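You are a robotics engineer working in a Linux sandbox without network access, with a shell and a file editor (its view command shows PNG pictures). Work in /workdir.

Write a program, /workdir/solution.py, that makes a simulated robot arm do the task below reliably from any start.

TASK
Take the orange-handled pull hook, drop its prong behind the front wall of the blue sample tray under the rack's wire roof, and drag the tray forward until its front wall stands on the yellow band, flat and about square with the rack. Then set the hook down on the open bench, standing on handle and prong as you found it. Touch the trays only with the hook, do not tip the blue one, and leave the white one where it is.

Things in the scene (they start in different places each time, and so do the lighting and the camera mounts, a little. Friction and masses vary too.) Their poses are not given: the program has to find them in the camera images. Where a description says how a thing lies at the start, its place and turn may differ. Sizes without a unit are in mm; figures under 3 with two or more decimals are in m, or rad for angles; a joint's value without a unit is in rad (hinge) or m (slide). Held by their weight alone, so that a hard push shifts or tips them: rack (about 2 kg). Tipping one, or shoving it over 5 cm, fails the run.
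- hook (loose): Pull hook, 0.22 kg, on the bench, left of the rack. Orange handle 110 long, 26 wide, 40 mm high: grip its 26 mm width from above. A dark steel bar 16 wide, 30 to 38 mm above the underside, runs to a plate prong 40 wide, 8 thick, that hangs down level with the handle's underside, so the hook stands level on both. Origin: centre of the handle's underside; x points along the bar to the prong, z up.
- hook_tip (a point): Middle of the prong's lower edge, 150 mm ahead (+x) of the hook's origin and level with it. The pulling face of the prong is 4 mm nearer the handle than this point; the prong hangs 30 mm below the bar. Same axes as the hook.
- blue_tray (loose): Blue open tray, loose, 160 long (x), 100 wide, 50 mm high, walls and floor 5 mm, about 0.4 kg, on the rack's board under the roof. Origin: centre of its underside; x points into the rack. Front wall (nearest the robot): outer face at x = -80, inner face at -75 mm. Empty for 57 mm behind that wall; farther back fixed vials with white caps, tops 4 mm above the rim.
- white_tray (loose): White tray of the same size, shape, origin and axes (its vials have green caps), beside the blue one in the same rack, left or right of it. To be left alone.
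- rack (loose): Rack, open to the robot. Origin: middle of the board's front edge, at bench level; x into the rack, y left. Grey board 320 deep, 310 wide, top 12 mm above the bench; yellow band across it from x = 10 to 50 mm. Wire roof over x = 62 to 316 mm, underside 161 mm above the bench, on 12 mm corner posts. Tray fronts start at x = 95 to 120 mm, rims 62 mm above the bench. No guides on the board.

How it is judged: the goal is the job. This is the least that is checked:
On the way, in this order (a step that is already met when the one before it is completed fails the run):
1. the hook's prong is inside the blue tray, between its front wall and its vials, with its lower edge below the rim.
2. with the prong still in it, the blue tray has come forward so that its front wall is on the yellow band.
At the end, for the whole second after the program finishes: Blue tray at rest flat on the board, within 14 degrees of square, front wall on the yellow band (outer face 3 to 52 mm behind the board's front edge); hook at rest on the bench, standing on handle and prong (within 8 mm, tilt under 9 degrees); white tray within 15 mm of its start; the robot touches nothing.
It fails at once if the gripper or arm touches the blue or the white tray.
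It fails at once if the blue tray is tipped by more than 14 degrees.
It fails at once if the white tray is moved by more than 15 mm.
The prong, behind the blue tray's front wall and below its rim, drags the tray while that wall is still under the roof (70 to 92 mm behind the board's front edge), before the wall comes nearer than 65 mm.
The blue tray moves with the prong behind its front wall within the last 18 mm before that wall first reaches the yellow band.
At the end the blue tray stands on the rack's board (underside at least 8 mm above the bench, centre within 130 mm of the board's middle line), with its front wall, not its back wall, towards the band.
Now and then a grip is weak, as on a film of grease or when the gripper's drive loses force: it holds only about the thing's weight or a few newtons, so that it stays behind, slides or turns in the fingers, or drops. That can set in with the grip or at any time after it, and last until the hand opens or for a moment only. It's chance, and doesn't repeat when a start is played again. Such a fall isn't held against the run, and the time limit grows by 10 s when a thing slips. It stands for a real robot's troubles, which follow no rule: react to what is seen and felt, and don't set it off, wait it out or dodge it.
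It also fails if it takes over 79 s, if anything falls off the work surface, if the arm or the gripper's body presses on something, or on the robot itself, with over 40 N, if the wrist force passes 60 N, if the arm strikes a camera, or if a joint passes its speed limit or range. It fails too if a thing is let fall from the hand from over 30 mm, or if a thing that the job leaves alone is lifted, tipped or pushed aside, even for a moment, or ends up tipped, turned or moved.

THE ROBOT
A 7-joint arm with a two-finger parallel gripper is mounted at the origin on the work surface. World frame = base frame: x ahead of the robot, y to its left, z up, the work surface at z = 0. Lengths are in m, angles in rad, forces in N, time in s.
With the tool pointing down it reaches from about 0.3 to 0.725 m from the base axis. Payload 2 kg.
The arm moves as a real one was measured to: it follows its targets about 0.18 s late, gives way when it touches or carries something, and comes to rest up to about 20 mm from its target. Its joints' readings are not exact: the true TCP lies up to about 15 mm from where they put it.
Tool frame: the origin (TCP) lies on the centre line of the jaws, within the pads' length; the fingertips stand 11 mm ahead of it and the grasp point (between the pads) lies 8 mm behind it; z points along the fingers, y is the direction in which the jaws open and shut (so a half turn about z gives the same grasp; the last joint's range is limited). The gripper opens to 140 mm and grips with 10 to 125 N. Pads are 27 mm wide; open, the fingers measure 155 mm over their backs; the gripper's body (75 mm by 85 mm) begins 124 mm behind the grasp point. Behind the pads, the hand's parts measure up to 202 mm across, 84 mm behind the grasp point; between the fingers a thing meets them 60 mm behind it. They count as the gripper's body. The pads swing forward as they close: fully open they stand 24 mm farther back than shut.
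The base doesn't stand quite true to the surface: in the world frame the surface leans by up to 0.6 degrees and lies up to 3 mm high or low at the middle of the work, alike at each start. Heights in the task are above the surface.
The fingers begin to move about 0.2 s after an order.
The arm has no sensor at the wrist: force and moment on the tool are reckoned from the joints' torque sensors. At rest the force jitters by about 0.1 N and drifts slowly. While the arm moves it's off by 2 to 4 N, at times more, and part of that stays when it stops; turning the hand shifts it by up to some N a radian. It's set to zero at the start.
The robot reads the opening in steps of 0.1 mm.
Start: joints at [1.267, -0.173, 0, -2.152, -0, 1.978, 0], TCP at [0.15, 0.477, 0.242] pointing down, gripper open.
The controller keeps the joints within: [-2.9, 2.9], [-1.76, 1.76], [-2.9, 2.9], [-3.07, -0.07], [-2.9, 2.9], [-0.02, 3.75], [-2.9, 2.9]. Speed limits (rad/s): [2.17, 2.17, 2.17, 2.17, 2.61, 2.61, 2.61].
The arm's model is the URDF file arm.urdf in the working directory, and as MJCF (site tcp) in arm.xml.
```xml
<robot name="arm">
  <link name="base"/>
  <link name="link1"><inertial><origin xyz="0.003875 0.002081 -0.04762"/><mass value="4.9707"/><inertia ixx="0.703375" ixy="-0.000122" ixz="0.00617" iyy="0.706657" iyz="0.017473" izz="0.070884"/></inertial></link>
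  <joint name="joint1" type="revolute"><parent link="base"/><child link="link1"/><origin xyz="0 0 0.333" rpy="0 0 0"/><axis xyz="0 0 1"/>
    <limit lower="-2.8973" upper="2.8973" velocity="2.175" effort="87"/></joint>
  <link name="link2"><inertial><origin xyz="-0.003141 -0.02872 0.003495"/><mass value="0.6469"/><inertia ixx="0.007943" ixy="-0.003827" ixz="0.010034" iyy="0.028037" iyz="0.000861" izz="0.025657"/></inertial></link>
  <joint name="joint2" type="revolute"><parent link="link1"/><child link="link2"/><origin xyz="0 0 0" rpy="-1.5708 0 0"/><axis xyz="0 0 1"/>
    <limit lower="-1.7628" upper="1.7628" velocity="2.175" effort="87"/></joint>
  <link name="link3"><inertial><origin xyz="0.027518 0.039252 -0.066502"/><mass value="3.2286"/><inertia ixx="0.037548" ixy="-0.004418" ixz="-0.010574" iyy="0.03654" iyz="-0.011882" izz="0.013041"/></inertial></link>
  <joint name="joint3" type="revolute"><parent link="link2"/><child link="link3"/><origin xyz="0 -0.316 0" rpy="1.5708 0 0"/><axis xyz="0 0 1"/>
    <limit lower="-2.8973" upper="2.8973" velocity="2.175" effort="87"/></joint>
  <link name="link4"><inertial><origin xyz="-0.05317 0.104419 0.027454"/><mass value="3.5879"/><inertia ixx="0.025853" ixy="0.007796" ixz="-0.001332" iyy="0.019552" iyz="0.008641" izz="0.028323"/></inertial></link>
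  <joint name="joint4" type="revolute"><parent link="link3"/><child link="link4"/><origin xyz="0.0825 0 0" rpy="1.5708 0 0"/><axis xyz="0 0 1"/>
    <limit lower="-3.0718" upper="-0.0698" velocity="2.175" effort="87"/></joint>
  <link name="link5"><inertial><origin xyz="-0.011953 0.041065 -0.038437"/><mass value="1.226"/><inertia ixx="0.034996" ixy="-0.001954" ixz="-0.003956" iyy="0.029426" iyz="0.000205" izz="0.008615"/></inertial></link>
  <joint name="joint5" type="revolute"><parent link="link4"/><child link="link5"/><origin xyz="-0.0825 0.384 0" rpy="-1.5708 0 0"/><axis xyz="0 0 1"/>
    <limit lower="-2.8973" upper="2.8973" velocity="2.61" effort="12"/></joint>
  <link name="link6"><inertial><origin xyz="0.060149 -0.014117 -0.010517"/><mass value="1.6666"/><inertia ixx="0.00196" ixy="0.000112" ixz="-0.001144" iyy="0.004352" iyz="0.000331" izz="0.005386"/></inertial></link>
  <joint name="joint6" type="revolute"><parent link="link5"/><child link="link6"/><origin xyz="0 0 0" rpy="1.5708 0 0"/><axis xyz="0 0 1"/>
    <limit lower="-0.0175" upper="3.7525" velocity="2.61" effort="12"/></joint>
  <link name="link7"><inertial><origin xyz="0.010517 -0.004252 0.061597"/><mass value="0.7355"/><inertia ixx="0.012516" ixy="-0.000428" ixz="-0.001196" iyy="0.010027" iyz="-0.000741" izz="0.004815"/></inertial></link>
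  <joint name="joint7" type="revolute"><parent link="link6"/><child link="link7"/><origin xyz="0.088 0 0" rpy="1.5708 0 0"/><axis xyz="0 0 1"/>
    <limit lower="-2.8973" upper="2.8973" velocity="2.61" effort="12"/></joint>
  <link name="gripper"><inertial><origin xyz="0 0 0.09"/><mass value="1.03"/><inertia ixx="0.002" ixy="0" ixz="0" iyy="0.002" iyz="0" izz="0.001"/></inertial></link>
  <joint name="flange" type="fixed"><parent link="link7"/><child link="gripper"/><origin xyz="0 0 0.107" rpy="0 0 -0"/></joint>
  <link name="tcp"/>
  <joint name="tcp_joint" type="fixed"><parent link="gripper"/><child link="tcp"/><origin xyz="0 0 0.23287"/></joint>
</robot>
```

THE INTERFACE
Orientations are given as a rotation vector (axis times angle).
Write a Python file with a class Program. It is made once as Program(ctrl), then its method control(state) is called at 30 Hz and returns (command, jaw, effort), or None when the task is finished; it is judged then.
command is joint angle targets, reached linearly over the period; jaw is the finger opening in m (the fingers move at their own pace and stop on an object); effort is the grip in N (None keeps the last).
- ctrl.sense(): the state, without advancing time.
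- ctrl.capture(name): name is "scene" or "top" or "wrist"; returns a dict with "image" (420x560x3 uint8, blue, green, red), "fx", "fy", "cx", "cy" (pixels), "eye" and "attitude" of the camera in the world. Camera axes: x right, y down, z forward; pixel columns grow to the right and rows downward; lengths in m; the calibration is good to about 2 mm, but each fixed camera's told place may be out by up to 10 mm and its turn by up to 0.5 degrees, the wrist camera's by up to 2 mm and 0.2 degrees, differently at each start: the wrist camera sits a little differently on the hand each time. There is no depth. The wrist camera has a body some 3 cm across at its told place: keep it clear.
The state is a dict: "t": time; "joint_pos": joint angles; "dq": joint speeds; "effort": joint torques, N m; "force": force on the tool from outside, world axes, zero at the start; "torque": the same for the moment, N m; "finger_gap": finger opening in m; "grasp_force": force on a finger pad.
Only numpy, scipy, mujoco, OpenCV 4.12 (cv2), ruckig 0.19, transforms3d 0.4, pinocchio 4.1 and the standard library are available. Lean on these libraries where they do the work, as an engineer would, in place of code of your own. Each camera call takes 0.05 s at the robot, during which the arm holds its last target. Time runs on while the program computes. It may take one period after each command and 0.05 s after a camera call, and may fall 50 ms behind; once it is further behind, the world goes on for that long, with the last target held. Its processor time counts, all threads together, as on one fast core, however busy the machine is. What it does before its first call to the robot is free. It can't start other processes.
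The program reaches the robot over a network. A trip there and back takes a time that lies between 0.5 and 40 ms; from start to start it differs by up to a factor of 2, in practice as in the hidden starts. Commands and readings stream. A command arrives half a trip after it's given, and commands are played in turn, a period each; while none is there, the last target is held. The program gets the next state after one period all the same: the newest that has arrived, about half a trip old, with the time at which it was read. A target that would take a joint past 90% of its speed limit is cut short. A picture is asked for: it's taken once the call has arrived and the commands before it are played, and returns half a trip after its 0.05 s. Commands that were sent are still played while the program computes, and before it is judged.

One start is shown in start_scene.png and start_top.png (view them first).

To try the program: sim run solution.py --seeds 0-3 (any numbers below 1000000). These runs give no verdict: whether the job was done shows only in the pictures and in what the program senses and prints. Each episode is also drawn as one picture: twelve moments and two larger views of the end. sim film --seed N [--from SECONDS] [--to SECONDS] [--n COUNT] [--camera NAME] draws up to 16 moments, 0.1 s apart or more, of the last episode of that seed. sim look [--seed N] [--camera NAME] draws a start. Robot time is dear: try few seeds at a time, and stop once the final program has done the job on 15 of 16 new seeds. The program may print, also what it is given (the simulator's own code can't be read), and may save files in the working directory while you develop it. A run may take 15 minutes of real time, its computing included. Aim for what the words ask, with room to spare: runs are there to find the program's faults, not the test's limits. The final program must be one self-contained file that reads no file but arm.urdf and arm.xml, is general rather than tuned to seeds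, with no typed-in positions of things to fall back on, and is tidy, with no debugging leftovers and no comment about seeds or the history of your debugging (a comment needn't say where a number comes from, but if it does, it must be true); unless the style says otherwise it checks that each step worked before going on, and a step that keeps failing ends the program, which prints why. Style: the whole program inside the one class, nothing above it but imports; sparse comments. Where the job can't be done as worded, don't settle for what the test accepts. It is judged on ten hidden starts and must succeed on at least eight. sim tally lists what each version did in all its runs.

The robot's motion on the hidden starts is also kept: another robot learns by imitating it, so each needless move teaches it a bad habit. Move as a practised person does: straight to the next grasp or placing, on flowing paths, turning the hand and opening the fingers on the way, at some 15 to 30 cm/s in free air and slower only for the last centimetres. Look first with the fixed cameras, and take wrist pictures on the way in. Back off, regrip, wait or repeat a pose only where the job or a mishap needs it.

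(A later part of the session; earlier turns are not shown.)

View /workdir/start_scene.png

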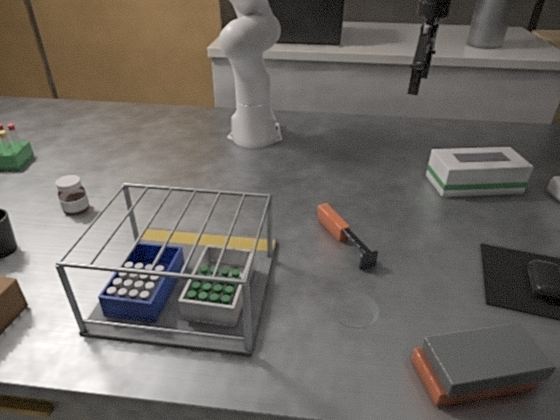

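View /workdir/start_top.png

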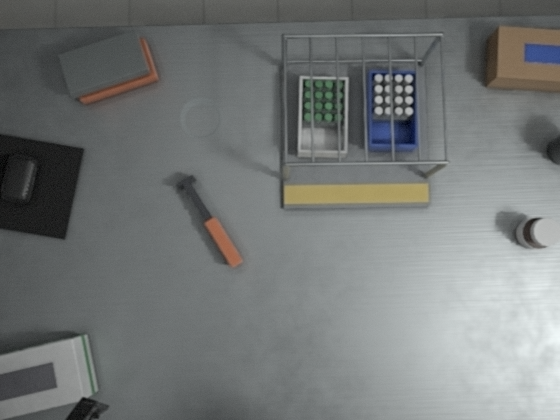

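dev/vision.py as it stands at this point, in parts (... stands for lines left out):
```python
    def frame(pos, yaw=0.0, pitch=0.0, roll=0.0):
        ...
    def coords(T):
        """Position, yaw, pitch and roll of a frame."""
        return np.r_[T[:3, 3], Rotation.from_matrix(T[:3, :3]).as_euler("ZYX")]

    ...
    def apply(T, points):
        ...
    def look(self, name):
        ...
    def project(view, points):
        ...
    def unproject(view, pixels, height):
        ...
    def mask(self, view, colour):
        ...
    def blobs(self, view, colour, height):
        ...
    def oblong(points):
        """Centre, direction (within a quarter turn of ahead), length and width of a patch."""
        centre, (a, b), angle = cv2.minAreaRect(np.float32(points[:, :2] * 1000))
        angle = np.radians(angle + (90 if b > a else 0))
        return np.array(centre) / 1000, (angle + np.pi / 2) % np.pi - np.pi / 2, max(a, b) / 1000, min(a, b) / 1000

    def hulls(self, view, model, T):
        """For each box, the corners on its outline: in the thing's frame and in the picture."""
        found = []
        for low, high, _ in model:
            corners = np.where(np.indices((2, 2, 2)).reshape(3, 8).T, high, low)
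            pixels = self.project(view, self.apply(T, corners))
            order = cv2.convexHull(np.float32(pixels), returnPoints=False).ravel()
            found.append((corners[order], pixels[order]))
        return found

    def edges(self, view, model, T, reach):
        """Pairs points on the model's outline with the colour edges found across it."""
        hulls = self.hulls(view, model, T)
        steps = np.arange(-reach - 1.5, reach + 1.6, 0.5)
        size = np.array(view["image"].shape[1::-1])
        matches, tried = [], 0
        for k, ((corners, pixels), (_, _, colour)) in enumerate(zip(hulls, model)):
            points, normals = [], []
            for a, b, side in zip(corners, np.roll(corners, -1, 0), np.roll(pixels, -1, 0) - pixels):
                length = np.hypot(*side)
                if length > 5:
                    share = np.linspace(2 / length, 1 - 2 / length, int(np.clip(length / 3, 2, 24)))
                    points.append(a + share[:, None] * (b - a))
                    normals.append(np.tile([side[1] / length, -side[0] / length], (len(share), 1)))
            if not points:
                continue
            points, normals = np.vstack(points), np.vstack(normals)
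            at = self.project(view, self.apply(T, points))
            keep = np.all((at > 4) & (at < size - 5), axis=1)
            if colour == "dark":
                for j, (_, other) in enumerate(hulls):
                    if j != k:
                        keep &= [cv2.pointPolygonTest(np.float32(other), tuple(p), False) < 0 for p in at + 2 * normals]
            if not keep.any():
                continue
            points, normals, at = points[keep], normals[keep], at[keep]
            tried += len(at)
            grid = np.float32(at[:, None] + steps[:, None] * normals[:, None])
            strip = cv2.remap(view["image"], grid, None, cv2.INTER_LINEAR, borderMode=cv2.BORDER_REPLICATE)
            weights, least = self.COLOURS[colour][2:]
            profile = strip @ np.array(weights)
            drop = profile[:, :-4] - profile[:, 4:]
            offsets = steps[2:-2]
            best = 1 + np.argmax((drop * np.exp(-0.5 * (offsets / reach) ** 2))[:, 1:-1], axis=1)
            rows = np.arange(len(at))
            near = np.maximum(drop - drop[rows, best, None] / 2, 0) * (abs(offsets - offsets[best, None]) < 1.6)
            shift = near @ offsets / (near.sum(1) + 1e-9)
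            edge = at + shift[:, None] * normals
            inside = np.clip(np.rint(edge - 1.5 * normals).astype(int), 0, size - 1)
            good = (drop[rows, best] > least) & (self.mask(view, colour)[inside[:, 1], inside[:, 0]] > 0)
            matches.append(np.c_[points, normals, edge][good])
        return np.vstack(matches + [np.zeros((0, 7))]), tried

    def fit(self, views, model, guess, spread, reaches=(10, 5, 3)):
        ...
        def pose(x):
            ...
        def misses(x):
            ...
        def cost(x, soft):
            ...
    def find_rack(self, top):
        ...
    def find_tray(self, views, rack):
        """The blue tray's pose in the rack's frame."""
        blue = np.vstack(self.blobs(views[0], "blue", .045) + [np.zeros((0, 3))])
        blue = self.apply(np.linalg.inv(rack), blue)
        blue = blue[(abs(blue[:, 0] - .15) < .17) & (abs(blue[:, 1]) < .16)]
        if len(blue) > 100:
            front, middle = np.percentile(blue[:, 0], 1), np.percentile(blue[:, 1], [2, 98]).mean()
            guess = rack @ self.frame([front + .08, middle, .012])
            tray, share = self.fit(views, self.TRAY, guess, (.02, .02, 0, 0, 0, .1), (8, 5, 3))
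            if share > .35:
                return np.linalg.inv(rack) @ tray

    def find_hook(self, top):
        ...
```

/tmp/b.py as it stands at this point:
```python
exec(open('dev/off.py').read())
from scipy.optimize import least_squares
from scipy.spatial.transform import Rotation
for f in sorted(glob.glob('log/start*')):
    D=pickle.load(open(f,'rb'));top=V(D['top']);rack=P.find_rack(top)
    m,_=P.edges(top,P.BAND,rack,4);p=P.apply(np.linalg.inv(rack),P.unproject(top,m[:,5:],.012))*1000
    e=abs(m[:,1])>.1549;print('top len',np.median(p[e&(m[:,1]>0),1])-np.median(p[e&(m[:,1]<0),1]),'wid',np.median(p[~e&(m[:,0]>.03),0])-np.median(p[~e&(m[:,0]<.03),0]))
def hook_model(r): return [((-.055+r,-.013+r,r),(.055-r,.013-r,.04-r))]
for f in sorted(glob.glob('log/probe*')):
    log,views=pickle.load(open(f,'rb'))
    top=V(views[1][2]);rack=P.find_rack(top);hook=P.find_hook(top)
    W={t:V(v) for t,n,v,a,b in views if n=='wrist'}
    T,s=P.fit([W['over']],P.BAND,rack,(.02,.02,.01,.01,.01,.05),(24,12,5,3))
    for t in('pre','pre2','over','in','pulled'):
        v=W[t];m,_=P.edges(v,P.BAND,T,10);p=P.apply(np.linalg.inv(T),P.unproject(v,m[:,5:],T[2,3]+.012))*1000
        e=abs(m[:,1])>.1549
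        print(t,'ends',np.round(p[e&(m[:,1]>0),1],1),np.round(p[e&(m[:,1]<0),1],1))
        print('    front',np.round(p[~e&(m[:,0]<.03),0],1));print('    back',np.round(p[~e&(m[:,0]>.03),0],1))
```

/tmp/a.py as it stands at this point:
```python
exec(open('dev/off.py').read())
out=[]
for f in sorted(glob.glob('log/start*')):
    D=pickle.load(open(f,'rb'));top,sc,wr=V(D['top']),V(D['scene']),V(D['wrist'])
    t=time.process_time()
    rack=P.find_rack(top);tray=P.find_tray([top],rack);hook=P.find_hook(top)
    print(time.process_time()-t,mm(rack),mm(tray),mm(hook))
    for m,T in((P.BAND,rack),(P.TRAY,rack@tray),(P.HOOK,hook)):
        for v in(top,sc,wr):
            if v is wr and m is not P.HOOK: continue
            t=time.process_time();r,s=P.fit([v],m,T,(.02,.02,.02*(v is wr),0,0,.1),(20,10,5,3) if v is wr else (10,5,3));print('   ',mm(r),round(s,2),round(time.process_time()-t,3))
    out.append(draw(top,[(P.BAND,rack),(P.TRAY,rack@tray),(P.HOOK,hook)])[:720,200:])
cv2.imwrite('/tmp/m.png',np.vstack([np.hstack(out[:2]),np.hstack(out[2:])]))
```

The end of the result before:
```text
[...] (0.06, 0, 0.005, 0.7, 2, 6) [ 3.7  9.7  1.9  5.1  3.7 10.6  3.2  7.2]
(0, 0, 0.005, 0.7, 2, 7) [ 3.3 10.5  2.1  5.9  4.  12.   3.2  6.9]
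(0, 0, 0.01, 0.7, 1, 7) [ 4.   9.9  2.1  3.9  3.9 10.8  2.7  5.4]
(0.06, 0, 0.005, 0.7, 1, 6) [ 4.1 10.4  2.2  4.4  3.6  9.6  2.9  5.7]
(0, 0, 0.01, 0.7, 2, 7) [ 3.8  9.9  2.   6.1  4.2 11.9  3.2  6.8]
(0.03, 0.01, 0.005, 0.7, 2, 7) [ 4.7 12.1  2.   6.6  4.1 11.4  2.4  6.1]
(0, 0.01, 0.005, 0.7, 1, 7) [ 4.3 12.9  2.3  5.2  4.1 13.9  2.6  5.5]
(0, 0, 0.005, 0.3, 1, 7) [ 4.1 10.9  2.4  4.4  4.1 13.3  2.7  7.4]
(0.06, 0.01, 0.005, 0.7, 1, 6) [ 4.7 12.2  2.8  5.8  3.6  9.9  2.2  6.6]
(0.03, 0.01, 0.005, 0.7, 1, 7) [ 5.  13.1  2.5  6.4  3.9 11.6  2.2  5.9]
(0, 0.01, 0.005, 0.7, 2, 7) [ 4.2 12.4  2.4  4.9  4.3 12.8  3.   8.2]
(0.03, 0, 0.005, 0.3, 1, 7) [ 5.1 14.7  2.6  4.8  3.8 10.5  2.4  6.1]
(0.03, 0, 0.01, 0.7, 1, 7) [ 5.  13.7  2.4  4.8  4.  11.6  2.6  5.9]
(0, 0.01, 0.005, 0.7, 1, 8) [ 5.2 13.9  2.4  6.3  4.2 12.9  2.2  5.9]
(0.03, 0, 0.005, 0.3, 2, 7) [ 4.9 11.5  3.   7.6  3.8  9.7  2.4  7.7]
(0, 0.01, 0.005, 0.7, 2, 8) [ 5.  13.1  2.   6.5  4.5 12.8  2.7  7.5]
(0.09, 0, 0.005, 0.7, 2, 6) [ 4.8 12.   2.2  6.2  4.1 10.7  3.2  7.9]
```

```bash
cd /workdir; cat > solution.py <<'E'
import cv2
import mujoco
import numpy as np
from scipy.optimize import least_squares
from scipy.spatial.transform import Rotation


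class Program:
    """Takes the pull hook, drags the blue tray onto the yellow band and puts the hook back.

    Poses are 4x4 frames with z up; the hand's frame is the tool's, turned over about x.
    """

    DT = 1 / 30
    LAG = .23       # time by which the arm trails its path
    BLEND = .4      # time over which one leg of a path merges into the next
    GLANCE = .4     # time between wrist pictures while moving
    OPEN, EFFORT = .085, 70
    GRASP = (.025, 0, .021)                 # TCP in the hook's frame
    TIP = (.150, 0, 0)
    CARRY, OVER, DOWN = .028, .084, .045    # heights of the prong's lower edge
    BAND_MIDDLE = .030

    # Boxes in a thing's own frame: low corner, high corner, colour, radius of the edges.
    HANDLE = [((-.055, -.013, 0), (.055, .013, .040), "orange", .003)]
    HOOK = HANDLE + [((.055, -.008, .030), (.150, .008, .038), "dark", 0),
                     ((.146, -.020, 0), (.154, .020, .038), "dark", 0)]
    TRAY = [((-.080, -.050, 0), (.080, .050, .050), "blue", 0)]
    BAND = [((.010, -.155, .012), (.050, .155, .0125), "yellow", 0)]

    # HSV range, weights on (B, G, R) that make the colour stand out, least step at an edge.
    COLOURS = {"orange": ((3, 85, 45), (17, 255, 255), (-.3, -.7, 1), 8),
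               "yellow": ((20, 60, 55), (37, 255, 255), (-1, 1, 0), 10),
               "blue": ((102, 65, 30), (128, 255, 255), (1, 0, -1), 7),
               "dark": ((0, 0, 0), (180, 255, 100), (-.33, -.34, -.33), 8)}

    class Mishap(Exception):
        """A step went wrong and may be tried again."""

    class Failure(Exception):
        """The job cannot be finished."""

    def __init__(self, ctrl):
        cv2.setNumThreads(1)
        self.ctrl = ctrl
        self.model = mujoco.MjModel.from_xml_path("arm.xml")
        self.data = mujoco.MjData(self.model)
        self.clock = self.glanced = 0.0
        self.jaw = self.OPEN
        self.grip = None    # the hook in the hand's frame, while it is held
        self.home = None
        self.script = self.run()

    def control(self, state):
        self.state = state
        self.clock += self.DT
        return next(self.script, None)

    # ---- the job ----

    def run(self):
        try:
            self.survey()
            for _ in range(5):
                try:
                    yield from self.pick_up()
                    if not self.tray_on_band():
                        yield from self.hook_tray()
                        yield from self.pull_tray()
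                    yield from self.put_back()
                except self.Mishap as mishap:
                    trouble = mishap
                    print(f"{self.state['t']:.1f} s: {mishap}")
                    yield from self.settle_hook()
                else:
                    trouble = "the hook or the tray does not stay in place"
                yield from self.let_go()
                yield from self.review()
                if self.tray_on_band() and self.hook_parked():
                    print(f"Done: the tray's front wall is {self.tray_front() * 1000:.0f} mm behind the board's edge.")
                    return
            raise self.Failure(f"still not done after five tries; last trouble: {trouble}")
        except self.Failure as failure:
            print("Stopped:", failure)

    def survey(self):
        self.q = np.array(self.state["joint_pos"])
        self.trail = [(self.clock - 1, self.q)]
        self.trim = np.zeros(7)
        self.pose = self.coords(self.hand())
        self.start = self.hand()
        self.halt()
        wrist = self.ctrl.capture("wrist")
        self.mount = np.linalg.inv(self.hand()) @ self.camera(wrist)
        for _ in range(3):
            top = self.look("top")
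            self.rack_from_top, self.hook = self.find_rack(top), self.find_hook(top)
            self.tray = None if self.rack_from_top is None else self.find_tray(top)
            if self.tray is not None and self.hook is not None:
                self.rack, self.hook_from_top = self.rack_from_top, self.hook
                return
        raise self.Failure("the top camera does not show the band, the blue tray and the hook")

    def pick_up(self):
        def above(height):
            return lambda: self.hook @ self.frame(np.add(self.GRASP, (0, 0, height)))

        self.jaw, self.sighted = self.OPEN, False
        away = np.linalg.norm(above(.09)()[:2, 3] - self.goal[:2])
        if away > .03:
            yield from self.travel(above(.09), .26, self.sight_hook, look_from=.45)
        yield from self.travel(above(.05), .13, self.sight_hook)
        for _ in range(4):
            if not self.sighted:
                yield from self.glance(above(.05), self.sight_hook)
        if not self.sighted:
            raise self.Mishap("the wrist camera does not show the hook")
        yield from self.travel(above(0), .085, self.sight_hook)
        yield from self.wait(self.BLEND - .05)
        self.jaw = 0.0
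        yield from self.wait(1.0, lambda: self.state["finger_gap"] < .03 and self.state["grasp_force"] > self.EFFORT / 2)
        if not .020 < self.state["finger_gap"] < .030:
            raise self.Mishap("the fingers did not close on the handle")
        if self.home is None:
            # What the wrist camera corrected for the hook holds roughly for the rack too.
            self.home = self.hook
            self.rack = self.frame(self.hook[:3, 3] - self.hook_from_top[:3, 3]) @ self.rack
        self.grip, share = self.find_grip(self.look("wrist"), self.frame(np.negative(self.GRASP)))
        self.firm_at = self.glanced = self.clock
        if share < .5:
            raise self.Mishap("the handle does not sit well in the fingers")

    def hook_tray(self):
        def pocket(height):
            return lambda: self.tip_at(*self.apply(self.tray, (-.051, 0, 0))[:2], height)

        x, y, _ = self.tip()
        lane = self.apply(self.tray, (-.051, 0, 0))[1]
        if not self.prong_in_tray():
            near = x > -.03 and abs(y) < .19
            yield from self.lift(self.OVER if near else self.CARRY)
            if not near:
                if y > .24 and x > -.01:
                    yield from self.travel(lambda: self.corner(self.CARRY), .26, self.watch)
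                yield from self.travel(lambda: self.tip_at(-.01, lane + .015 * (y > lane + .05), .055), .26, self.watch)
            if self.tip(self.goal_frame())[0] < self.tray_front() - .04:
                yield from self.travel(lambda: self.tip_at(self.tray_front() - .04, lane, self.OVER), .20, self.watch)
            yield from self.travel(pocket(self.OVER), .13, self.watch)
            yield from self.wait(.15)
            self.band_seen = False
            for _ in range(4):
                if not self.band_seen:
                    yield from self.glance(pocket(self.OVER), self.watch)
            if not self.band_seen:
                raise self.Mishap("the wrist camera does not show the band")
        yield from self.travel(pocket(self.DOWN), .08, self.watch)
        yield from self.wait(.1)

    def pull_tray(self):
        lane = self.apply(self.tray, (-.051, 0, 0))[1]
        end = self.BAND_MIDDLE + .009
        for _ in range(3):
            yield from self.travel(lambda: self.tip_at(end + .015, lane, self.DOWN), .11, self.watch)
            yield from self.travel(lambda: self.tip_at(end, lane, self.DOWN), .05, self.watch)
            yield from self.wait(self.BLEND + .1)
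            tray = self.find_tray(self.look("top"))
            if tray is None:
                raise self.Mishap("the top camera does not show the tray")
            self.tray = tray
            if self.tray_on_band():
                return
            if not self.prong_in_tray() or self.tray_front() < self.BAND_MIDDLE:
                break
            end -= min(self.tray_front() - self.BAND_MIDDLE, .02)
        raise self.Mishap("the tray did not come onto the band")

    def put_back(self):
        x, y, _ = self.tip(self.goal_frame())
        if x > -.03 and abs(y) < .19:
            if self.prong_in_tray():
                yield from self.travel(lambda: self.tip_at(self.tray_front() + .019, y, self.DOWN + .012), .09, self.watch)
                yield from self.travel(lambda: self.tip_at(self.tray_front() + .019, y, self.OVER), .12, self.watch)
            else:
                yield from self.lift(self.OVER)
            yield from self.travel(lambda: self.tip_at(-.02, y + .02, self.OVER - .008), .18, self.watch)
            yield from self.travel(lambda: self.tip_at(-.04, y + .08, self.CARRY + .008), .22, self.watch)
        else:
            yield from self.lift(self.CARRY)
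        home_x, home_y, _ = self.apply(np.linalg.inv(self.rack) @ self.home, self.TIP)
        if home_x > -.01 and home_y > .24 > y + .1:
            yield from self.travel(lambda: self.corner(self.CARRY), .26, self.watch)
        yield from self.travel(lambda: self.holding(self.frame((0, 0, self.CARRY - .004)) @ self.home), .26, self.watch)
        yield from self.wait(.12)
        yield from self.touch_down(self.holding(self.frame((0, 0, -.002)) @ self.home))
        self.hook = self.home

    def lift(self, height):
        hook = self.goal_frame() @ self.grip
        yaw = self.coords(hook)[3] - self.coords(self.home)[3]
        level = self.frame((*hook[:2, 3], self.home[2, 3] + height), yaw)
        level[:3, :3] = level[:3, :3] @ self.home[:3, :3]
        yield from self.travel(lambda: self.holding(level), .13, self.watch)

    def touch_down(self, hand):
        """Lowers the hand to a pose, or until what it holds is carried by something else."""
        self.grip, rest = None, self.state["force"][2]
        self.go(hand, .055)
        pressed = yield from self.wait(self.legs_end - self.clock + self.BLEND,
                                       lambda: self.state["force"][2] - rest > 9)
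        if pressed:
            self.halt()
            self.go(self.hand(), .2)

    def settle_hook(self):
        """After a mishap: stops, and if the hook is still in the fingers rests it on what is below."""
        grip, self.grip = self.grip, None
        self.halt()
        if np.linalg.norm(self.state["force"]) > 15:
            self.go(self.hand(), .2)
        if grip is None:
            return
        self.hook = self.hand() @ grip
        if self.state["finger_gap"] < .018:
            return
        yield from self.wait(self.LAG)
        grip = self.find_grip(self.look("wrist"), grip, slipped=True)[0]
        self.hook = self.hand() @ grip
        x, y, _ = self.apply(np.linalg.inv(self.rack) @ self.hook, self.TIP)
        on_tray = x > self.tray_front() and abs(y - self.tray[1, 3]) < .07
        pitch = -.17 if on_tray else -.06 if x > 0 and abs(y) < .17 else 0
        ground = self.home[2, 3] if abs(y) > .17 else self.rack[2, 3]
        height = ground + self.GRASP[2] - (self.GRASP[0] + .055) * pitch
        yield from self.touch_down(self.frame((*self.goal[:2], height), self.goal[3], pitch))

    def let_go(self):
        dropped = self.state["finger_gap"] < .018
        self.jaw = self.OPEN
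        if not dropped:
            yield from self.wait(1.0, lambda: self.state["finger_gap"] > .032)
        clear = self.frame((*self.goal[:2], max(self.goal[2], self.rack[2, 3] + .11)), *self.goal[3:])
        self.go(clear, .18)
        if dropped:
            self.go(self.frame(self.apply(self.hook, self.GRASP) * (1, 1, 0) + (0, 0, clear[2, 3]), self.goal[3]), .2)
        yield from self.wait(self.legs_end - self.clock + self.BLEND + .1)

    def review(self):
        """Finds the hook and the tray afresh, standing clear of the top camera's view if need be."""
        hook, tray = self.search_hook(self.look("wrist")), self.find_tray(self.look("top"))
        if hook is None or tray is None:
            self.go(self.frame((*self.goal[:2], self.start[2, 3]), self.goal[3]), .25)
            self.go(self.start, .28)
            yield from self.wait(self.legs_end - self.clock + self.BLEND)
            top = self.look("top")
            tray = self.find_tray(top)
            if hook is None:
                hook = self.find_hook(top, tilt=.1)
                if hook is None:
                    raise self.Failure("the hook is nowhere to be seen standing")
                hook = self.rack @ np.linalg.inv(self.rack_from_top) @ hook
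            if tray is None:
                raise self.Failure("the blue tray cannot be seen")
        self.hook, self.tray = hook, tray
        if hook[2, 2] < .8:
            raise self.Failure("the hook has fallen on its side, where its width cannot be gripped from above")
        if self.tray_front() < .005:
            raise self.Failure("the tray has come past the band")

    # ---- where things are ----

    def tray_front(self):
        return self.apply(self.tray, (-.080, 0, 0))[0]

    def tray_on_band(self):
        return .012 < self.tray_front() < .044 and abs(self.coords(self.tray)[3]) < .2

    def hook_parked(self):
        line = self.apply(np.linalg.inv(self.rack) @ self.hook, np.outer(np.linspace(-.055, .154, 8), (1, 0, 0)))
        return self.hook[2, 2] > .99 and np.all((line[:, 0] < -.02) | (abs(line[:, 1]) > .18))

    def tip(self, hand=None):
        """The held hook's tip in the rack's frame."""
        return self.apply(np.linalg.inv(self.rack) @ (self.hand() if hand is None else hand) @ self.grip, self.TIP)

    def prong_in_tray(self):
        x, y, z = self.apply(np.linalg.inv(self.tray), self.tip())
        return -.082 < x < -.012 and abs(y) < .035 and z < .048

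    def holding(self, hook):
        """The hand's pose that puts the held hook at a pose."""
        return hook @ np.linalg.inv(self.grip)

    def tip_at(self, x, y, z, yaw=0.0):
        return self.holding(self.rack @ self.frame((x, y, z), yaw) @ self.frame(np.negative(self.TIP)))

    def corner(self, height):
        """Passing place that keeps the prong off the rack's front left post."""
        return self.tip_at(-.015, .21, height, (self.coords(self.home)[3] - self.coords(self.rack)[3]) / 2)

    # ---- watching while moving ----

    def sight_hook(self, view):
        guess = self.hook
        if not self.sighted:
            guess = self.onto_handle(view, guess)
        hook, share = self.fit(view, self.HOOK, guess, (.015, .015, .01, .02, .02, .05), (6, 3) if self.sighted else (12, 6, 3))
        if share > .65:
            self.hook, self.sighted = hook, True

    def watch(self, view):
        grip, share = self.find_grip(view, self.grip)
        moved = self.apply(grip, [self.GRASP, self.TIP]) - self.apply(self.grip, [self.GRASP, self.TIP])
        if share < .4 or np.any(np.linalg.norm(moved, axis=1) > (.004, .009)):
            raise self.Mishap("the hook slipped in the fingers")
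        x, y, _ = self.tip(view["hand"])
        if x > .03 and abs(y) < .13 and not self.tray_on_band():
            self.cover(view, self.hulls(view, self.HOOK, view["hand"] @ self.grip))
            rack, share = self.fit(view, self.BAND, self.rack, (.01, .01, .005, .006, .006, .03), (16, 6, 3))
            if share > .5:
                self.rack, self.band_seen = rack, True

    def feel(self):
        if np.linalg.norm(self.state["force"]) > 20:
            raise self.Mishap("the hand ran into something")
        if self.grip is not None:
            if not .018 < self.state["finger_gap"] < .032:
                raise self.Mishap("the hook left the fingers")
            if self.state["grasp_force"] > self.EFFORT / 3:
                self.firm_at = self.clock
            elif self.clock - self.firm_at > .12:
                raise self.Mishap("the grip went weak")

    # ---- motion ----

    def travel(self, target, speed, watch, look_from=0.0):
        """Follows a leg to where the next one should begin, steering by wrist pictures."""
        self.go(target(), speed)
        first = self.clock + look_from * (self.legs_end - self.clock)
        while self.clock + self.DT < self.legs_end:
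            self.feel()
            if self.clock > max(first, self.glanced + self.GLANCE):
                yield from self.glance(target, watch)
            else:
                yield self.command()

    def glance(self, target, watch):
        # The arm's target stands still during a picture, so aim at the middle of that pause.
        yield self.command(ahead=self.DT)
        view = self.look("wrist")
        self.glanced = self.clock
        watch(view)
        self.add_leg(target(), self.clock, .15)

    def wait(self, duration, until=lambda: False):
        end = self.clock + duration
        while self.clock < end:
            if until():
                return True
            if self.grip is not None:
                self.feel()
            yield self.command()
        return False

    def go(self, hand, speed):
        change = self.coords(hand) - self.goal
        duration = max(np.linalg.norm(change[:3]) / speed, np.linalg.norm(change[3:]) / (4 * speed), self.DT)
        start = max(self.legs_end, self.clock - self.DT)
        self.add_leg(hand, start, duration)
        self.legs_end = start + duration

    def add_leg(self, hand, start, duration):
        goal = self.coords(hand)
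        self.legs = [leg for leg in self.legs if leg[0] + leg[1] + self.BLEND > self.clock]
        self.legs.append((start, duration, goal - self.goal))
        self.goal = goal

    def halt(self):
        self.legs, self.legs_end, self.goal = [], self.clock, self.pose

    def goal_frame(self):
        return self.frame(self.goal[:3], *self.goal[3:])

    def eased(self, time):
        """Distance covered by a motion that works up smoothly to unit speed."""
        u = min(max(time / self.BLEND, 0), 1)
        return self.BLEND * (u ** 3 - u ** 4 / 2) + max(time - self.BLEND, 0)

    def command(self, ahead=0.0):
        now = self.clock + ahead
        self.pose = self.goal.copy()
        for start, duration, change in self.legs:
            self.pose -= change * (1 - (self.eased(now - start) - self.eased(now - start - duration)) / duration)
        q = self.ik(self.frame(self.pose[:3], *self.pose[3:]), self.q)
        speed = (q - self.q) / max(now - self.trail[-1][0], self.DT)
        self.q, self.trail = q, self.trail[-15:] + [(now, q)]
        # The joints are soft and have friction: steer them to where the path was one lag ago.
        times, past = zip(*self.trail)
        due = np.array([np.interp(self.clock - self.LAG, times, joint) for joint in np.transpose(past)])
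        error = due - self.state["joint_pos"]
        self.trim = np.clip(self.trim + 1.5 * self.DT * error, -.05, .05)
        return q + .007 * np.tanh(speed / .03) + .7 * error + self.trim, self.jaw, self.EFFORT

    def hand(self):
        return self.fk(self.state["joint_pos"])

    def fk(self, q):
        self.data.qpos[:] = q
        mujoco.mj_kinematics(self.model, self.data)
        T = np.eye(4)
        T[:3, :3] = self.data.site_xmat[0].reshape(3, 3) * (1, -1, -1)
        T[:3, 3] = self.data.site_xpos[0]
        return T

    def ik(self, hand, q):
        J = np.zeros((6, 7))
        for _ in range(3):
            now = self.fk(q)
            mujoco.mj_comPos(self.model, self.data)
            mujoco.mj_jacSite(self.model, self.data, J[:3], J[3:], 0)
            error = np.r_[hand[:3, 3] - now[:3, 3], cv2.Rodrigues(hand[:3, :3] @ now[:3, :3].T)[0].ravel()]
            elbow_up = -.05 * q[2] * np.eye(7)[2]
            q = q + elbow_up + J.T @ np.linalg.solve(J @ J.T + 1e-5 * np.eye(6), error - J @ elbow_up)
        return np.clip(q, self.model.jnt_range[:, 0] + .1, self.model.jnt_range[:, 1] - .1)

    # ---- geometry ----

    @staticmethod
    def frame(pos, yaw=0.0, pitch=0.0, roll=0.0):
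        T = np.eye(4)
        T[:3, :3] = Rotation.from_euler("ZYX", (yaw, pitch, roll)).as_matrix()
        T[:3, 3] = pos
        return T

    @staticmethod
    def coords(T):
        """Position, yaw, pitch and roll of a frame."""
        return np.r_[T[:3, 3], Rotation.from_matrix(T[:3, :3]).as_euler("ZYX")]

    @staticmethod
    def apply(T, points):
        return np.asarray(points, float) @ T[:3, :3].T + T[:3, 3]

    # ---- finding things ----

    def find_rack(self, top):
        for patch in self.patches(top, "yellow", .012):
            centre, angle, length, width = self.oblong(patch)
            if abs(length - .31) < .04 and abs(width - .04) < .02:
                guess = self.frame((*centre, 0), angle - np.sign(angle) * np.pi / 2) @ self.frame((-self.BAND_MIDDLE, 0, 0))
                rack, share = self.fit(top, self.BAND, guess, (.02, .02, 0, 0, 0, .1), (6, 3))
                if share > .6:
                    return rack

    def find_tray(self, top):
        """The blue tray's pose in the rack's frame."""
        to_rack = np.linalg.inv(self.rack_from_top)
        blue = self.apply(to_rack, np.vstack(self.patches(top, "blue", .055, 25) + [np.zeros((0, 3))]))
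        blue = blue[(abs(blue[:, 0] - .15) < .17) & (abs(blue[:, 1]) < .16)]
        if len(blue) < 100:
            return None
        (front, right, _), (back, left, _) = np.percentile(blue, (.5, 99.5), axis=0)
        middle = ((front + back) / 2, (left + right) / 2)
        best, least = None, .35
        # The arm or a roof wire may hide a side: then try the tray from each corner of what shows.
        for x, y in [middle] + [(x, y) for x in (front + .08, back - .08) for y in (right + .05, left - .05)]:
            guess = self.rack_from_top @ self.frame((x, y, .012))
            tray, share = self.fit(top, self.TRAY, guess, (.02, .02, 0, 0, 0, .1), (5, 3))
            if share > least:
                best, least = to_rack @ tray, share
            if share > .55:
                break
        return best

    def find_hook(self, top, tilt=0.0):
        best, least = None, .5
        for patch in self.patches(top, "orange", .035):
            centre, angle, length, width = self.oblong(patch)
            if abs(length - .115) < .025 and width < .055:
                for yaw in (angle, angle + np.pi):
                    hook, share = self.fit(top, self.HOOK, self.frame((*centre, 0), yaw), (.01, .01, 0, 0, tilt, .1), (5, 3))
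                    if share > least:
                        best, least = hook, share
        return best

    def onto_handle(self, view, hook):
        """Moves a guess of the hook's pose onto the nearest patch that may be its handle."""
        middle = self.apply(hook, (0, 0, .035))
        shapes = [self.oblong(patch) for patch in self.patches(view, "orange", middle[2], 600)]
        shapes = [shape for shape in shapes if .08 < shape[2] < .15 and shape[3] < .07]
        if not shapes:
            return hook
        centre, angle, _, _ = min(shapes, key=lambda shape: np.linalg.norm(shape[0] - middle[:2]))
        yaw, pitch, roll = self.coords(hook)[3:]
        yaw += (angle - yaw + np.pi / 2) % np.pi - np.pi / 2
        return self.frame((*centre, middle[2]), yaw, pitch, roll) @ self.frame((0, 0, -.035))

    def search_hook(self, view):
        """The hook lying free under the hand: standing, propped on the tray or on either side."""
        x, y, _, yaw = self.coords(self.hook)[:4]
        best, least = None, .6
        for z, pitch, roll in ((0, 0, 0), (.012, -.17, 0), (.015, 0, np.pi / 2), (.015, 0, -np.pi / 2)):
            guess = self.frame((x, y, self.hook_from_top[2, 3] + z + .003), yaw, pitch, roll)
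            hook, share = self.fit(view, self.HOOK, self.onto_handle(view, guess), (.02, .02, .01, .04, .08, .1), (14, 7, 3, 3))
            if share > least:
                best, least = hook, share
            if share > .85:
                break
        return best

    def find_grip(self, view, grip, slipped=False):
        """The hook in the hand's frame. The pads leave it free to slide and turn only in their plane."""
        spread, reaches = ((.02, 0, .01, 0, .3, 0), (30, 15, 8, 4, 3)) if slipped else ((.01, .001, .005, 0, .1, .005), (8, 3))
        hook, share = self.fit(view, self.HANDLE, view["hand"] @ grip, spread, reaches)
        return np.linalg.inv(view["hand"]) @ hook, share

    # ---- pictures ----

    def look(self, name):
        view = self.ctrl.capture(name)
        state = self.ctrl.sense()
        self.clock += min(state["t"] - self.state["t"], .1)
        self.state = state
        view["pose"] = self.camera(view)
        view["f"], view["c"] = np.array([view["fx"], view["fy"]]), np.array([view["cx"], view["cy"]])
        view["hsv"] = cv2.cvtColor(cv2.GaussianBlur(view["image"], (3, 3), 0), cv2.COLOR_BGR2HSV)
        view["hidden"] = np.zeros(view["image"].shape[:2], np.uint8)
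        if name == "wrist":
            view["hand"] = view["pose"] @ np.linalg.inv(self.mount)
            self.cover(view, [(None, self.project(view, self.apply(view["hand"], part))) for part in self.hand_shape()])
        return view

    def hand_shape(self):
        """Corners of the pads, the linkages and the palm in the hand's frame."""
        gap = self.state["finger_gap"] / 2
        pad = [(x, gap + y, z) for x in (-.015, .015) for y in (-.001, .010) for z in (-.011, .062)]
        linkage = [(x, y, z) for x in (-.02, .02) for y, z in ((gap, .06), (gap * .65 + .052, .066), (.052, .135), (.008, .125))]
        palm = [(x, y, z) for x in (-.038, .038) for y in (-.043, .043) for z in (.124, .15)]
        return [np.multiply(part, (1, side, 1)) for part in (pad, linkage) for side in (1, -1)] + [palm]

    @staticmethod
    def cover(view, shapes):
        for _, pixels in shapes:
            cv2.fillConvexPoly(view["hidden"], cv2.convexHull(np.int32(np.rint(pixels))), 1)

    def camera(self, view):
        T = self.frame(view["eye"])
        T[:3, :3] = Rotation.from_rotvec(view["attitude"]).as_matrix()
        return T

    @staticmethod
    def project(view, points):
        p = (points - view["pose"][:3, 3]) @ view["pose"][:3, :3]
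        return p[:, :2] / np.maximum(p[:, 2:], .01) * view["f"] + view["c"]

    @staticmethod
    def unproject(view, pixels, height):
        rays = np.c_[(pixels - view["c"]) / view["f"], np.ones(len(pixels))] @ view["pose"][:3, :3].T
        return view["pose"][:3, 3] + rays * (height - view["pose"][2, 3]) / rays[:, 2:]

    def mask(self, view, colour):
        if colour not in view:
            view[colour] = cv2.inRange(view["hsv"], *self.COLOURS[colour][:2])
        return view[colour]

    def patches(self, view, colour, height, least=80):
        """Connected areas of a colour, each as points on a level plane."""
        _, labels, stats, _ = cv2.connectedComponentsWithStats(self.mask(view, colour))
        return [self.unproject(view, np.argwhere(labels[y:y + h, x:x + w] == k)[:, ::-1] + (x, y), height)
                for k, (x, y, w, h, area) in enumerate(stats) if k and area > least]

    @staticmethod
    def oblong(points):
        """Centre, direction (within a quarter turn of ahead), length and width of a patch."""
        centre, (a, b), angle = cv2.minAreaRect(np.float32(points[:, :2] * 1000))
        angle = np.radians(angle + (90 if b > a else 0))
        return np.array(centre) / 1000, (angle + np.pi / 2) % np.pi - np.pi / 2, max(a, b) / 1000, min(a, b) / 1000

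    def hulls(self, view, model, T):
        """For each box, the corners on its outline: in the thing's frame and in the picture."""
        found = []
        for low, high, _, radius in model:
            corners = np.where(np.indices((2, 2, 2)).reshape(3, 8).T, np.subtract(high, radius), np.add(low, radius))
            pixels = self.project(view, self.apply(T, corners))
            order = cv2.convexHull(np.float32(pixels), returnPoints=False).ravel()
            found.append((corners[order], pixels[order]))
        return found

    def outline(self, view, model, T):
        """For each box, points along its visible outline, their normals and its rounding in pixels."""
        hulls = self.hulls(view, model, T)
        size = np.array(view["image"].shape[1::-1])
        for k, ((corners, pixels), (_, _, colour, radius)) in enumerate(zip(hulls, model)):
            points, normals = [np.zeros((0, 3))], [np.zeros((0, 2))]
            for a, b, side in zip(corners, np.roll(corners, -1, 0), np.roll(pixels, -1, 0) - pixels):
                length = np.hypot(*side)
                if length > 5:
                    along = np.linspace(2 / length, 1 - 2 / length, int(np.clip(length / 3, 2, 24)))
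                    points.append(a + along[:, None] * (b - a))
                    normals.append(np.tile((side[1] / length, -side[0] / length), (len(along), 1)))
            points, normals = np.vstack(points), np.vstack(normals)
            depth = self.apply(np.linalg.inv(view["pose"]) @ T, points)[:, 2:]
            rounding = normals * radius * view["fx"] / depth
            at = self.project(view, self.apply(T, points)) + rounding
            keep = np.all((at > 4) & (at < size - 5), axis=1)
            keep[keep] = view["hidden"][tuple(np.int32(np.rint(at[keep])).T[::-1])] == 0
            if colour == "dark":
                for _, other in hulls[:k] + hulls[k + 1:]:
                    keep[keep] = [cv2.pointPolygonTest(np.float32(other), tuple(p), False) < 0 for p in (at + 2 * normals)[keep]]
            if keep.any():
                yield colour, points[keep], normals[keep], at[keep], rounding[keep]

    def edges(self, view, model, T, reach):
        """Pairs points on the model's outline with the colour edges found across it."""
        steps = np.arange(-reach - 1.5, reach + 1.6, .5)
        offsets = steps[2:-2]
        matches, tried = [np.zeros((0, 7))], 0
        for colour, points, normals, at, rounding in self.outline(view, model, T):
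            tried += len(at)
            weights, least = self.COLOURS[colour][2:]
            grid = np.float32(at[:, None] + steps[:, None] * normals[:, None])
            profile = cv2.remap(view["image"], grid, None, cv2.INTER_LINEAR, borderMode=cv2.BORDER_REPLICATE) @ weights
            drop = profile[:, :-4] - profile[:, 4:]
            best = 1 + np.argmax((drop * np.exp(-.5 * (offsets / reach) ** 2))[:, 1:-1], axis=1)
            peak = drop[np.arange(len(at)), best]
            near = np.maximum(drop - peak[:, None] / 2, 0) * (abs(offsets - offsets[best, None]) < 1.6)
            edge = at + (near @ offsets / (near.sum(1) + 1e-9))[:, None] * normals
            inside = cv2.remap(self.mask(view, colour), np.float32(edge - 2 * normals)[None], None, cv2.INTER_NEAREST)[0]
            matches.append(np.c_[points, normals, edge - rounding][(peak > least) & (inside > 0)])
        return np.vstack(matches), tried

    def fit(self, view, model, guess, spread, reaches):
        """Pose that lays the model's outline on the picture, and the share of the outline that agrees.

        spread: how far the pose may be from the guess, along and about its own axes.
        reaches: how many pixels off the edges are looked for, round by round.
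        """
        spread = np.array(spread, float)
        free = spread > 0

        def pose(x):
            change = np.zeros(6)
            change[free] = x * spread[free]
            T = np.eye(4)
            T[:3, :3], T[:3, 3] = cv2.Rodrigues(change[3:])[0], change[:3]
            return guess @ T

        def misses(x):
            return ((self.project(view, self.apply(pose(x), found[:, :3])) - found[:, 5:]) * found[:, 3:5]).sum(1)

        def cost(x, soft):
            miss = misses(x)
            return np.r_[np.sign(miss) * soft * np.sqrt(np.log1p((miss / soft) ** 2)), x]

        x = np.zeros(free.sum())
        for reach in reaches:
            found, tried = self.edges(view, model, pose(x), reach)
            if len(found) < 12:
                return guess, 0.0
            x = least_squares(cost, x, args=(reach / 4,), method="lm", ftol=3e-3, max_nfev=50, x_scale=1.0).x
        return pose(x), np.sum(abs(misses(x)) < 1.2) / tried
E
cat > dev/off.py <<'E'
import numpy as np, pickle, glob, cv2, time,sys
sys.path.insert(0,'/workdir')
np.set_printoptions(precision=4,suppress=True,linewidth=170)
from solution import Program
P=Program(None)
KEYS=('image','fx','fy','cx','cy','eye','attitude')
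def V(raw,name='top',st=None):
    st=st or {'t':0}
    class C:
        def capture(s,n): return {k:raw[k] for k in KEYS}
        def sense(s): return st
    P.ctrl=C();P.state=st;return P.look(name)
D=pickle.load(open(sorted(glob.glob('/workdir/log/start*'))[0],'rb'));P.mount=np.linalg.inv(P.fk(D['st']['joint_pos']))@P.camera(D['wrist'])
def draw(v,items,z=2):
    im=v['image'].copy();c,_=cv2.findContours(v['hidden'],1,1);cv2.drawContours(im,c,-1,(255,0,255))
    im=cv2.resize(im,None,fx=z,fy=z,interpolation=cv2.INTER_CUBIC)
    for m,T in items:
        for c,p in P.hulls(v,[a[:3]+(0,) for a in m],T): cv2.polylines(im,[np.int32(((p+.5)*z-.5)*16)],True,(0,255,0),1,cv2.LINE_AA,4)
    return im
def mm(T):
    if T is None: return None
    c=P.coords(T);return np.round(np.r_[c[:3]*1000,np.degrees(c[3:])],1)
def sheet(ims,n,f):
    ims=ims+[ims[0]*0]*(-len(ims)%n);cv2.imwrite(f,np.vstack([np.hstack(ims[k:k+n]) for k in range(0,len(ims),n)]))
E
cat > /tmp/b.py <<'E'
exec(open('dev/off.py').read())
out=[]
for f in sorted(glob.glob('log/start*')):
    D=pickle.load(open(f,'rb'));top=V(D['top']);t=time.process_time();P.rack_from_top=P.find_rack(top);print(mm(P.rack_from_top),mm(P.find_tray(top)),mm(P.find_hook(top)),time.process_time()-t)
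for f in sorted(glob.glob('log/probe*')):
    log,views=pickle.load(open(f,'rb'))
    top=V(views[1][2]);rack=P.rack_from_top=P.find_rack(top);hook=P.hook_from_top=P.find_hook(top);print(mm(rack),mm(hook))
    for tag,n,v,a,b in views:
        if n=='top': print(' top',tag,mm(P.find_tray(V(v))))
        if n!='wrist':continue
        v=V(v,'wrist',b);t=time.process_time()
        if tag in('fly','fly2','above','near','at'):
            T,s=P.fit(v,P.HOOK,P.onto_handle(v,hook),(.015,.015,.01,.02,.02,.05),(12,6,3));print(tag,mm(T),round(s,2),round(time.process_time()-t,3));it=[(P.HOOK,T)]
            if tag=='near':rack=P.frame(T[:3,3]-hook[:3,3])@rack
        else:
            G,s=P.find_grip(v,P.frame([-.025,0,-.021]));print('     hand',tag,mm(G),round(s,2));it=[(P.HOOK,v['hand']@G)]
        if tag in('pre','pre2','over','in','pulled'):
            P.cover(v,P.hulls(v,P.HOOK,v['hand']@G))
            T,s=P.fit(v,P.BAND,rack,(.01,.01,.005,.006,.006,.03),(16,6,3));print(tag,mm(T),round(s,2),round(time.process_time()-t,3));it+=[(P.BAND,T)]
        if tag in('fly','near','lift','pre2','over','pulled'):out.append(draw(v,it,1))
sheet(out,3,'/tmp/m.png')
E
OMP_NUM_THREADS=1 python /tmp/b.py
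```

View /tmp/m.png

```text
[ 530.8 -121.7    0.     1.3    0.     0. ] [198.1  64.2  12.   -1.3   0.    0. ] [499.9 256.2   0.    8.5   0.    0. ] 0.020361395999999976
[519.3 -85.2   0.   -7.    0.    0. ] [192.7  76.5  12.    1.7   0.    0. ] [348.5 358.2   0.   39.5   0.    0. ] 0.02037045599999998
[464.7  23.1   0.    6.2   0.    0. ] [190.8  65.7  12.   -0.2   0.    0. ] [361.  312.5   0.   17.7   0.    0. ] 0.017737214
[557.8 -31.5   0.   -5.7   0.    0. ] [186.9  72.6  12.   -1.5   0.    0. ] [384.8 198.4   0.   24.4   0.    0. ] 0.017484162999999997
[519.4 -85.    0.   -6.9   0.    0. ] [348.5 358.2   0.   39.5   0.    0. ]
 top start [192.8  75.9  12.    1.9   0.    0. ]
fly [359.4 358.4  -3.5  41.3  -0.1  -3.4] 1.0 0.007
fly2 [352.9 356.8   3.   41.4  -0.   -0.4] 0.99 0.008
above [352.5 355.8   4.6  41.5  -0.   -0.2] 0.99 0.008
near [350.5 356.3   6.1  41.6   0.3   0.9] 0.99 0.008
at [350.  357.8  -0.5  41.6  -0.5   0.1] 1.0 0.008
 top grip [193.   76.   12.    1.7   0.    0. ]
     hand grip [-26.6   0.8 -19.9  -0.   -0.4   0. ] 1.0
     hand lift [-26.6   0.7 -19.5  -0.   -0.4   0. ] 1.0
 top pre [193.1  75.9  12.    1.8   0.    0. ]
     hand pre [-26.2   0.8 -20.6  -0.   -0.5   0. ] 1.0
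pre [528.1 -89.5   9.6  -5.4  -0.1  -0.1] 1.0 0.008
 top pre2 [192.8  75.9  12.    1.8   0.    0. ]
     hand pre2 [-26.3   0.7 -20.3  -0.   -0.4   0. ] 1.0
pre2 [525.5 -90.4  10.6  -5.2  -0.1  -0.1] 0.93 0.009
 top over [192.2  76.1  12.    1.5   0.    0. ]
     hand over [-26.3   0.7 -21.8  -0.    0.4  -0. ] 1.0
over [524.6 -95.6   7.6  -5.3  -0.1  -0. ] 0.81 0.009
 top in [191.9  76.   12.    1.7   0.    0. ]
     hand in [-26.3   0.7 -21.2  -0.1   0.   -0. ] 1.0
in [523.8 -95.2  10.2  -5.1  -0.   -0.1] 0.7 0.009
 top pulled [101.2  70.8  12.   -0.    0.    0. ]
     hand pulled [-26.2   0.8 -20.6  -0.   -0.3   0. ] 1.0
pulled [525.6 -88.8  10.6  -5.2  -0.1  -0.1] 1.0 0.009
[464.7  23.1   0.    6.2   0.    0. ] [361.  312.4   0.   17.8   0.    0. ]
 top start [191.2  65.7  12.   -0.2   0.    0. ]
fly [390.4 296.9 -18.1  19.5  -0.4  -2.7] 0.8 0.009
fly2 [381.7 298.6   1.3  19.1  -0.1   0. ] 1.0 0.007
above [381.  297.8   2.5  19.2  -0.2  -0. ] 1.0 0.008
near [377.7 296.5   5.9  19.3   0.2  -0.3] 0.99 0.009
at [377.6 299.2  -2.   19.3  -0.5   0.5] 1.0 0.009
 top grip [190.8  65.7  12.   -0.3   0.    0. ]
     hand grip [-25.3  -1.1 -20.1   0.1  -0.9  -0. ] 1.0
     hand lift [-25.4  -1.1 -20.6   0.1  -0.9  -0. ] 1.0
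 top pre [191.3  65.7  12.   -0.4   0.    0. ]
     hand pre [-25.2  -1.1 -19.7   0.   -1.   -0. ] 1.0
pre [484.9   7.7   9.4   7.4  -0.1  -0.1] 0.95 0.009
 top pre2 [191.1  65.7  12.   -0.2   0.    0. ]
     hand pre2 [-25.4  -1.1 -20.1   0.   -0.5  -0. ] 1.0
pre2 [483.5   6.4   9.9   7.5  -0.1  -0.1] 1.0 0.009
 top over [190.7  65.9  12.   -0.6   0.    0. ]
     hand over [-25.3  -1.  -21.2   0.1  -0.6  -0. ] 1.0
over [483.9   0.4   6.3   7.5  -0.1  -0. ] 0.98 0.01
 top in [190.9  65.7  12.   -0.3   0.    0. ]
     hand in [-25.4  -1.1 -20.    0.1  -0.5  -0. ] 1.0
in [483.6   1.6   6.5   7.7  -0.1  -0.1] 1.0 0.009
 top pulled [99.9 63.2 12.   0.8  0.   0. ]
     hand pulled [-25.3  -1.1 -20.2   0.   -0.6  -0. ] 1.0
pulled [483.1   7.2   9.8   7.5  -0.1  -0.1] 1.0 0.009
```

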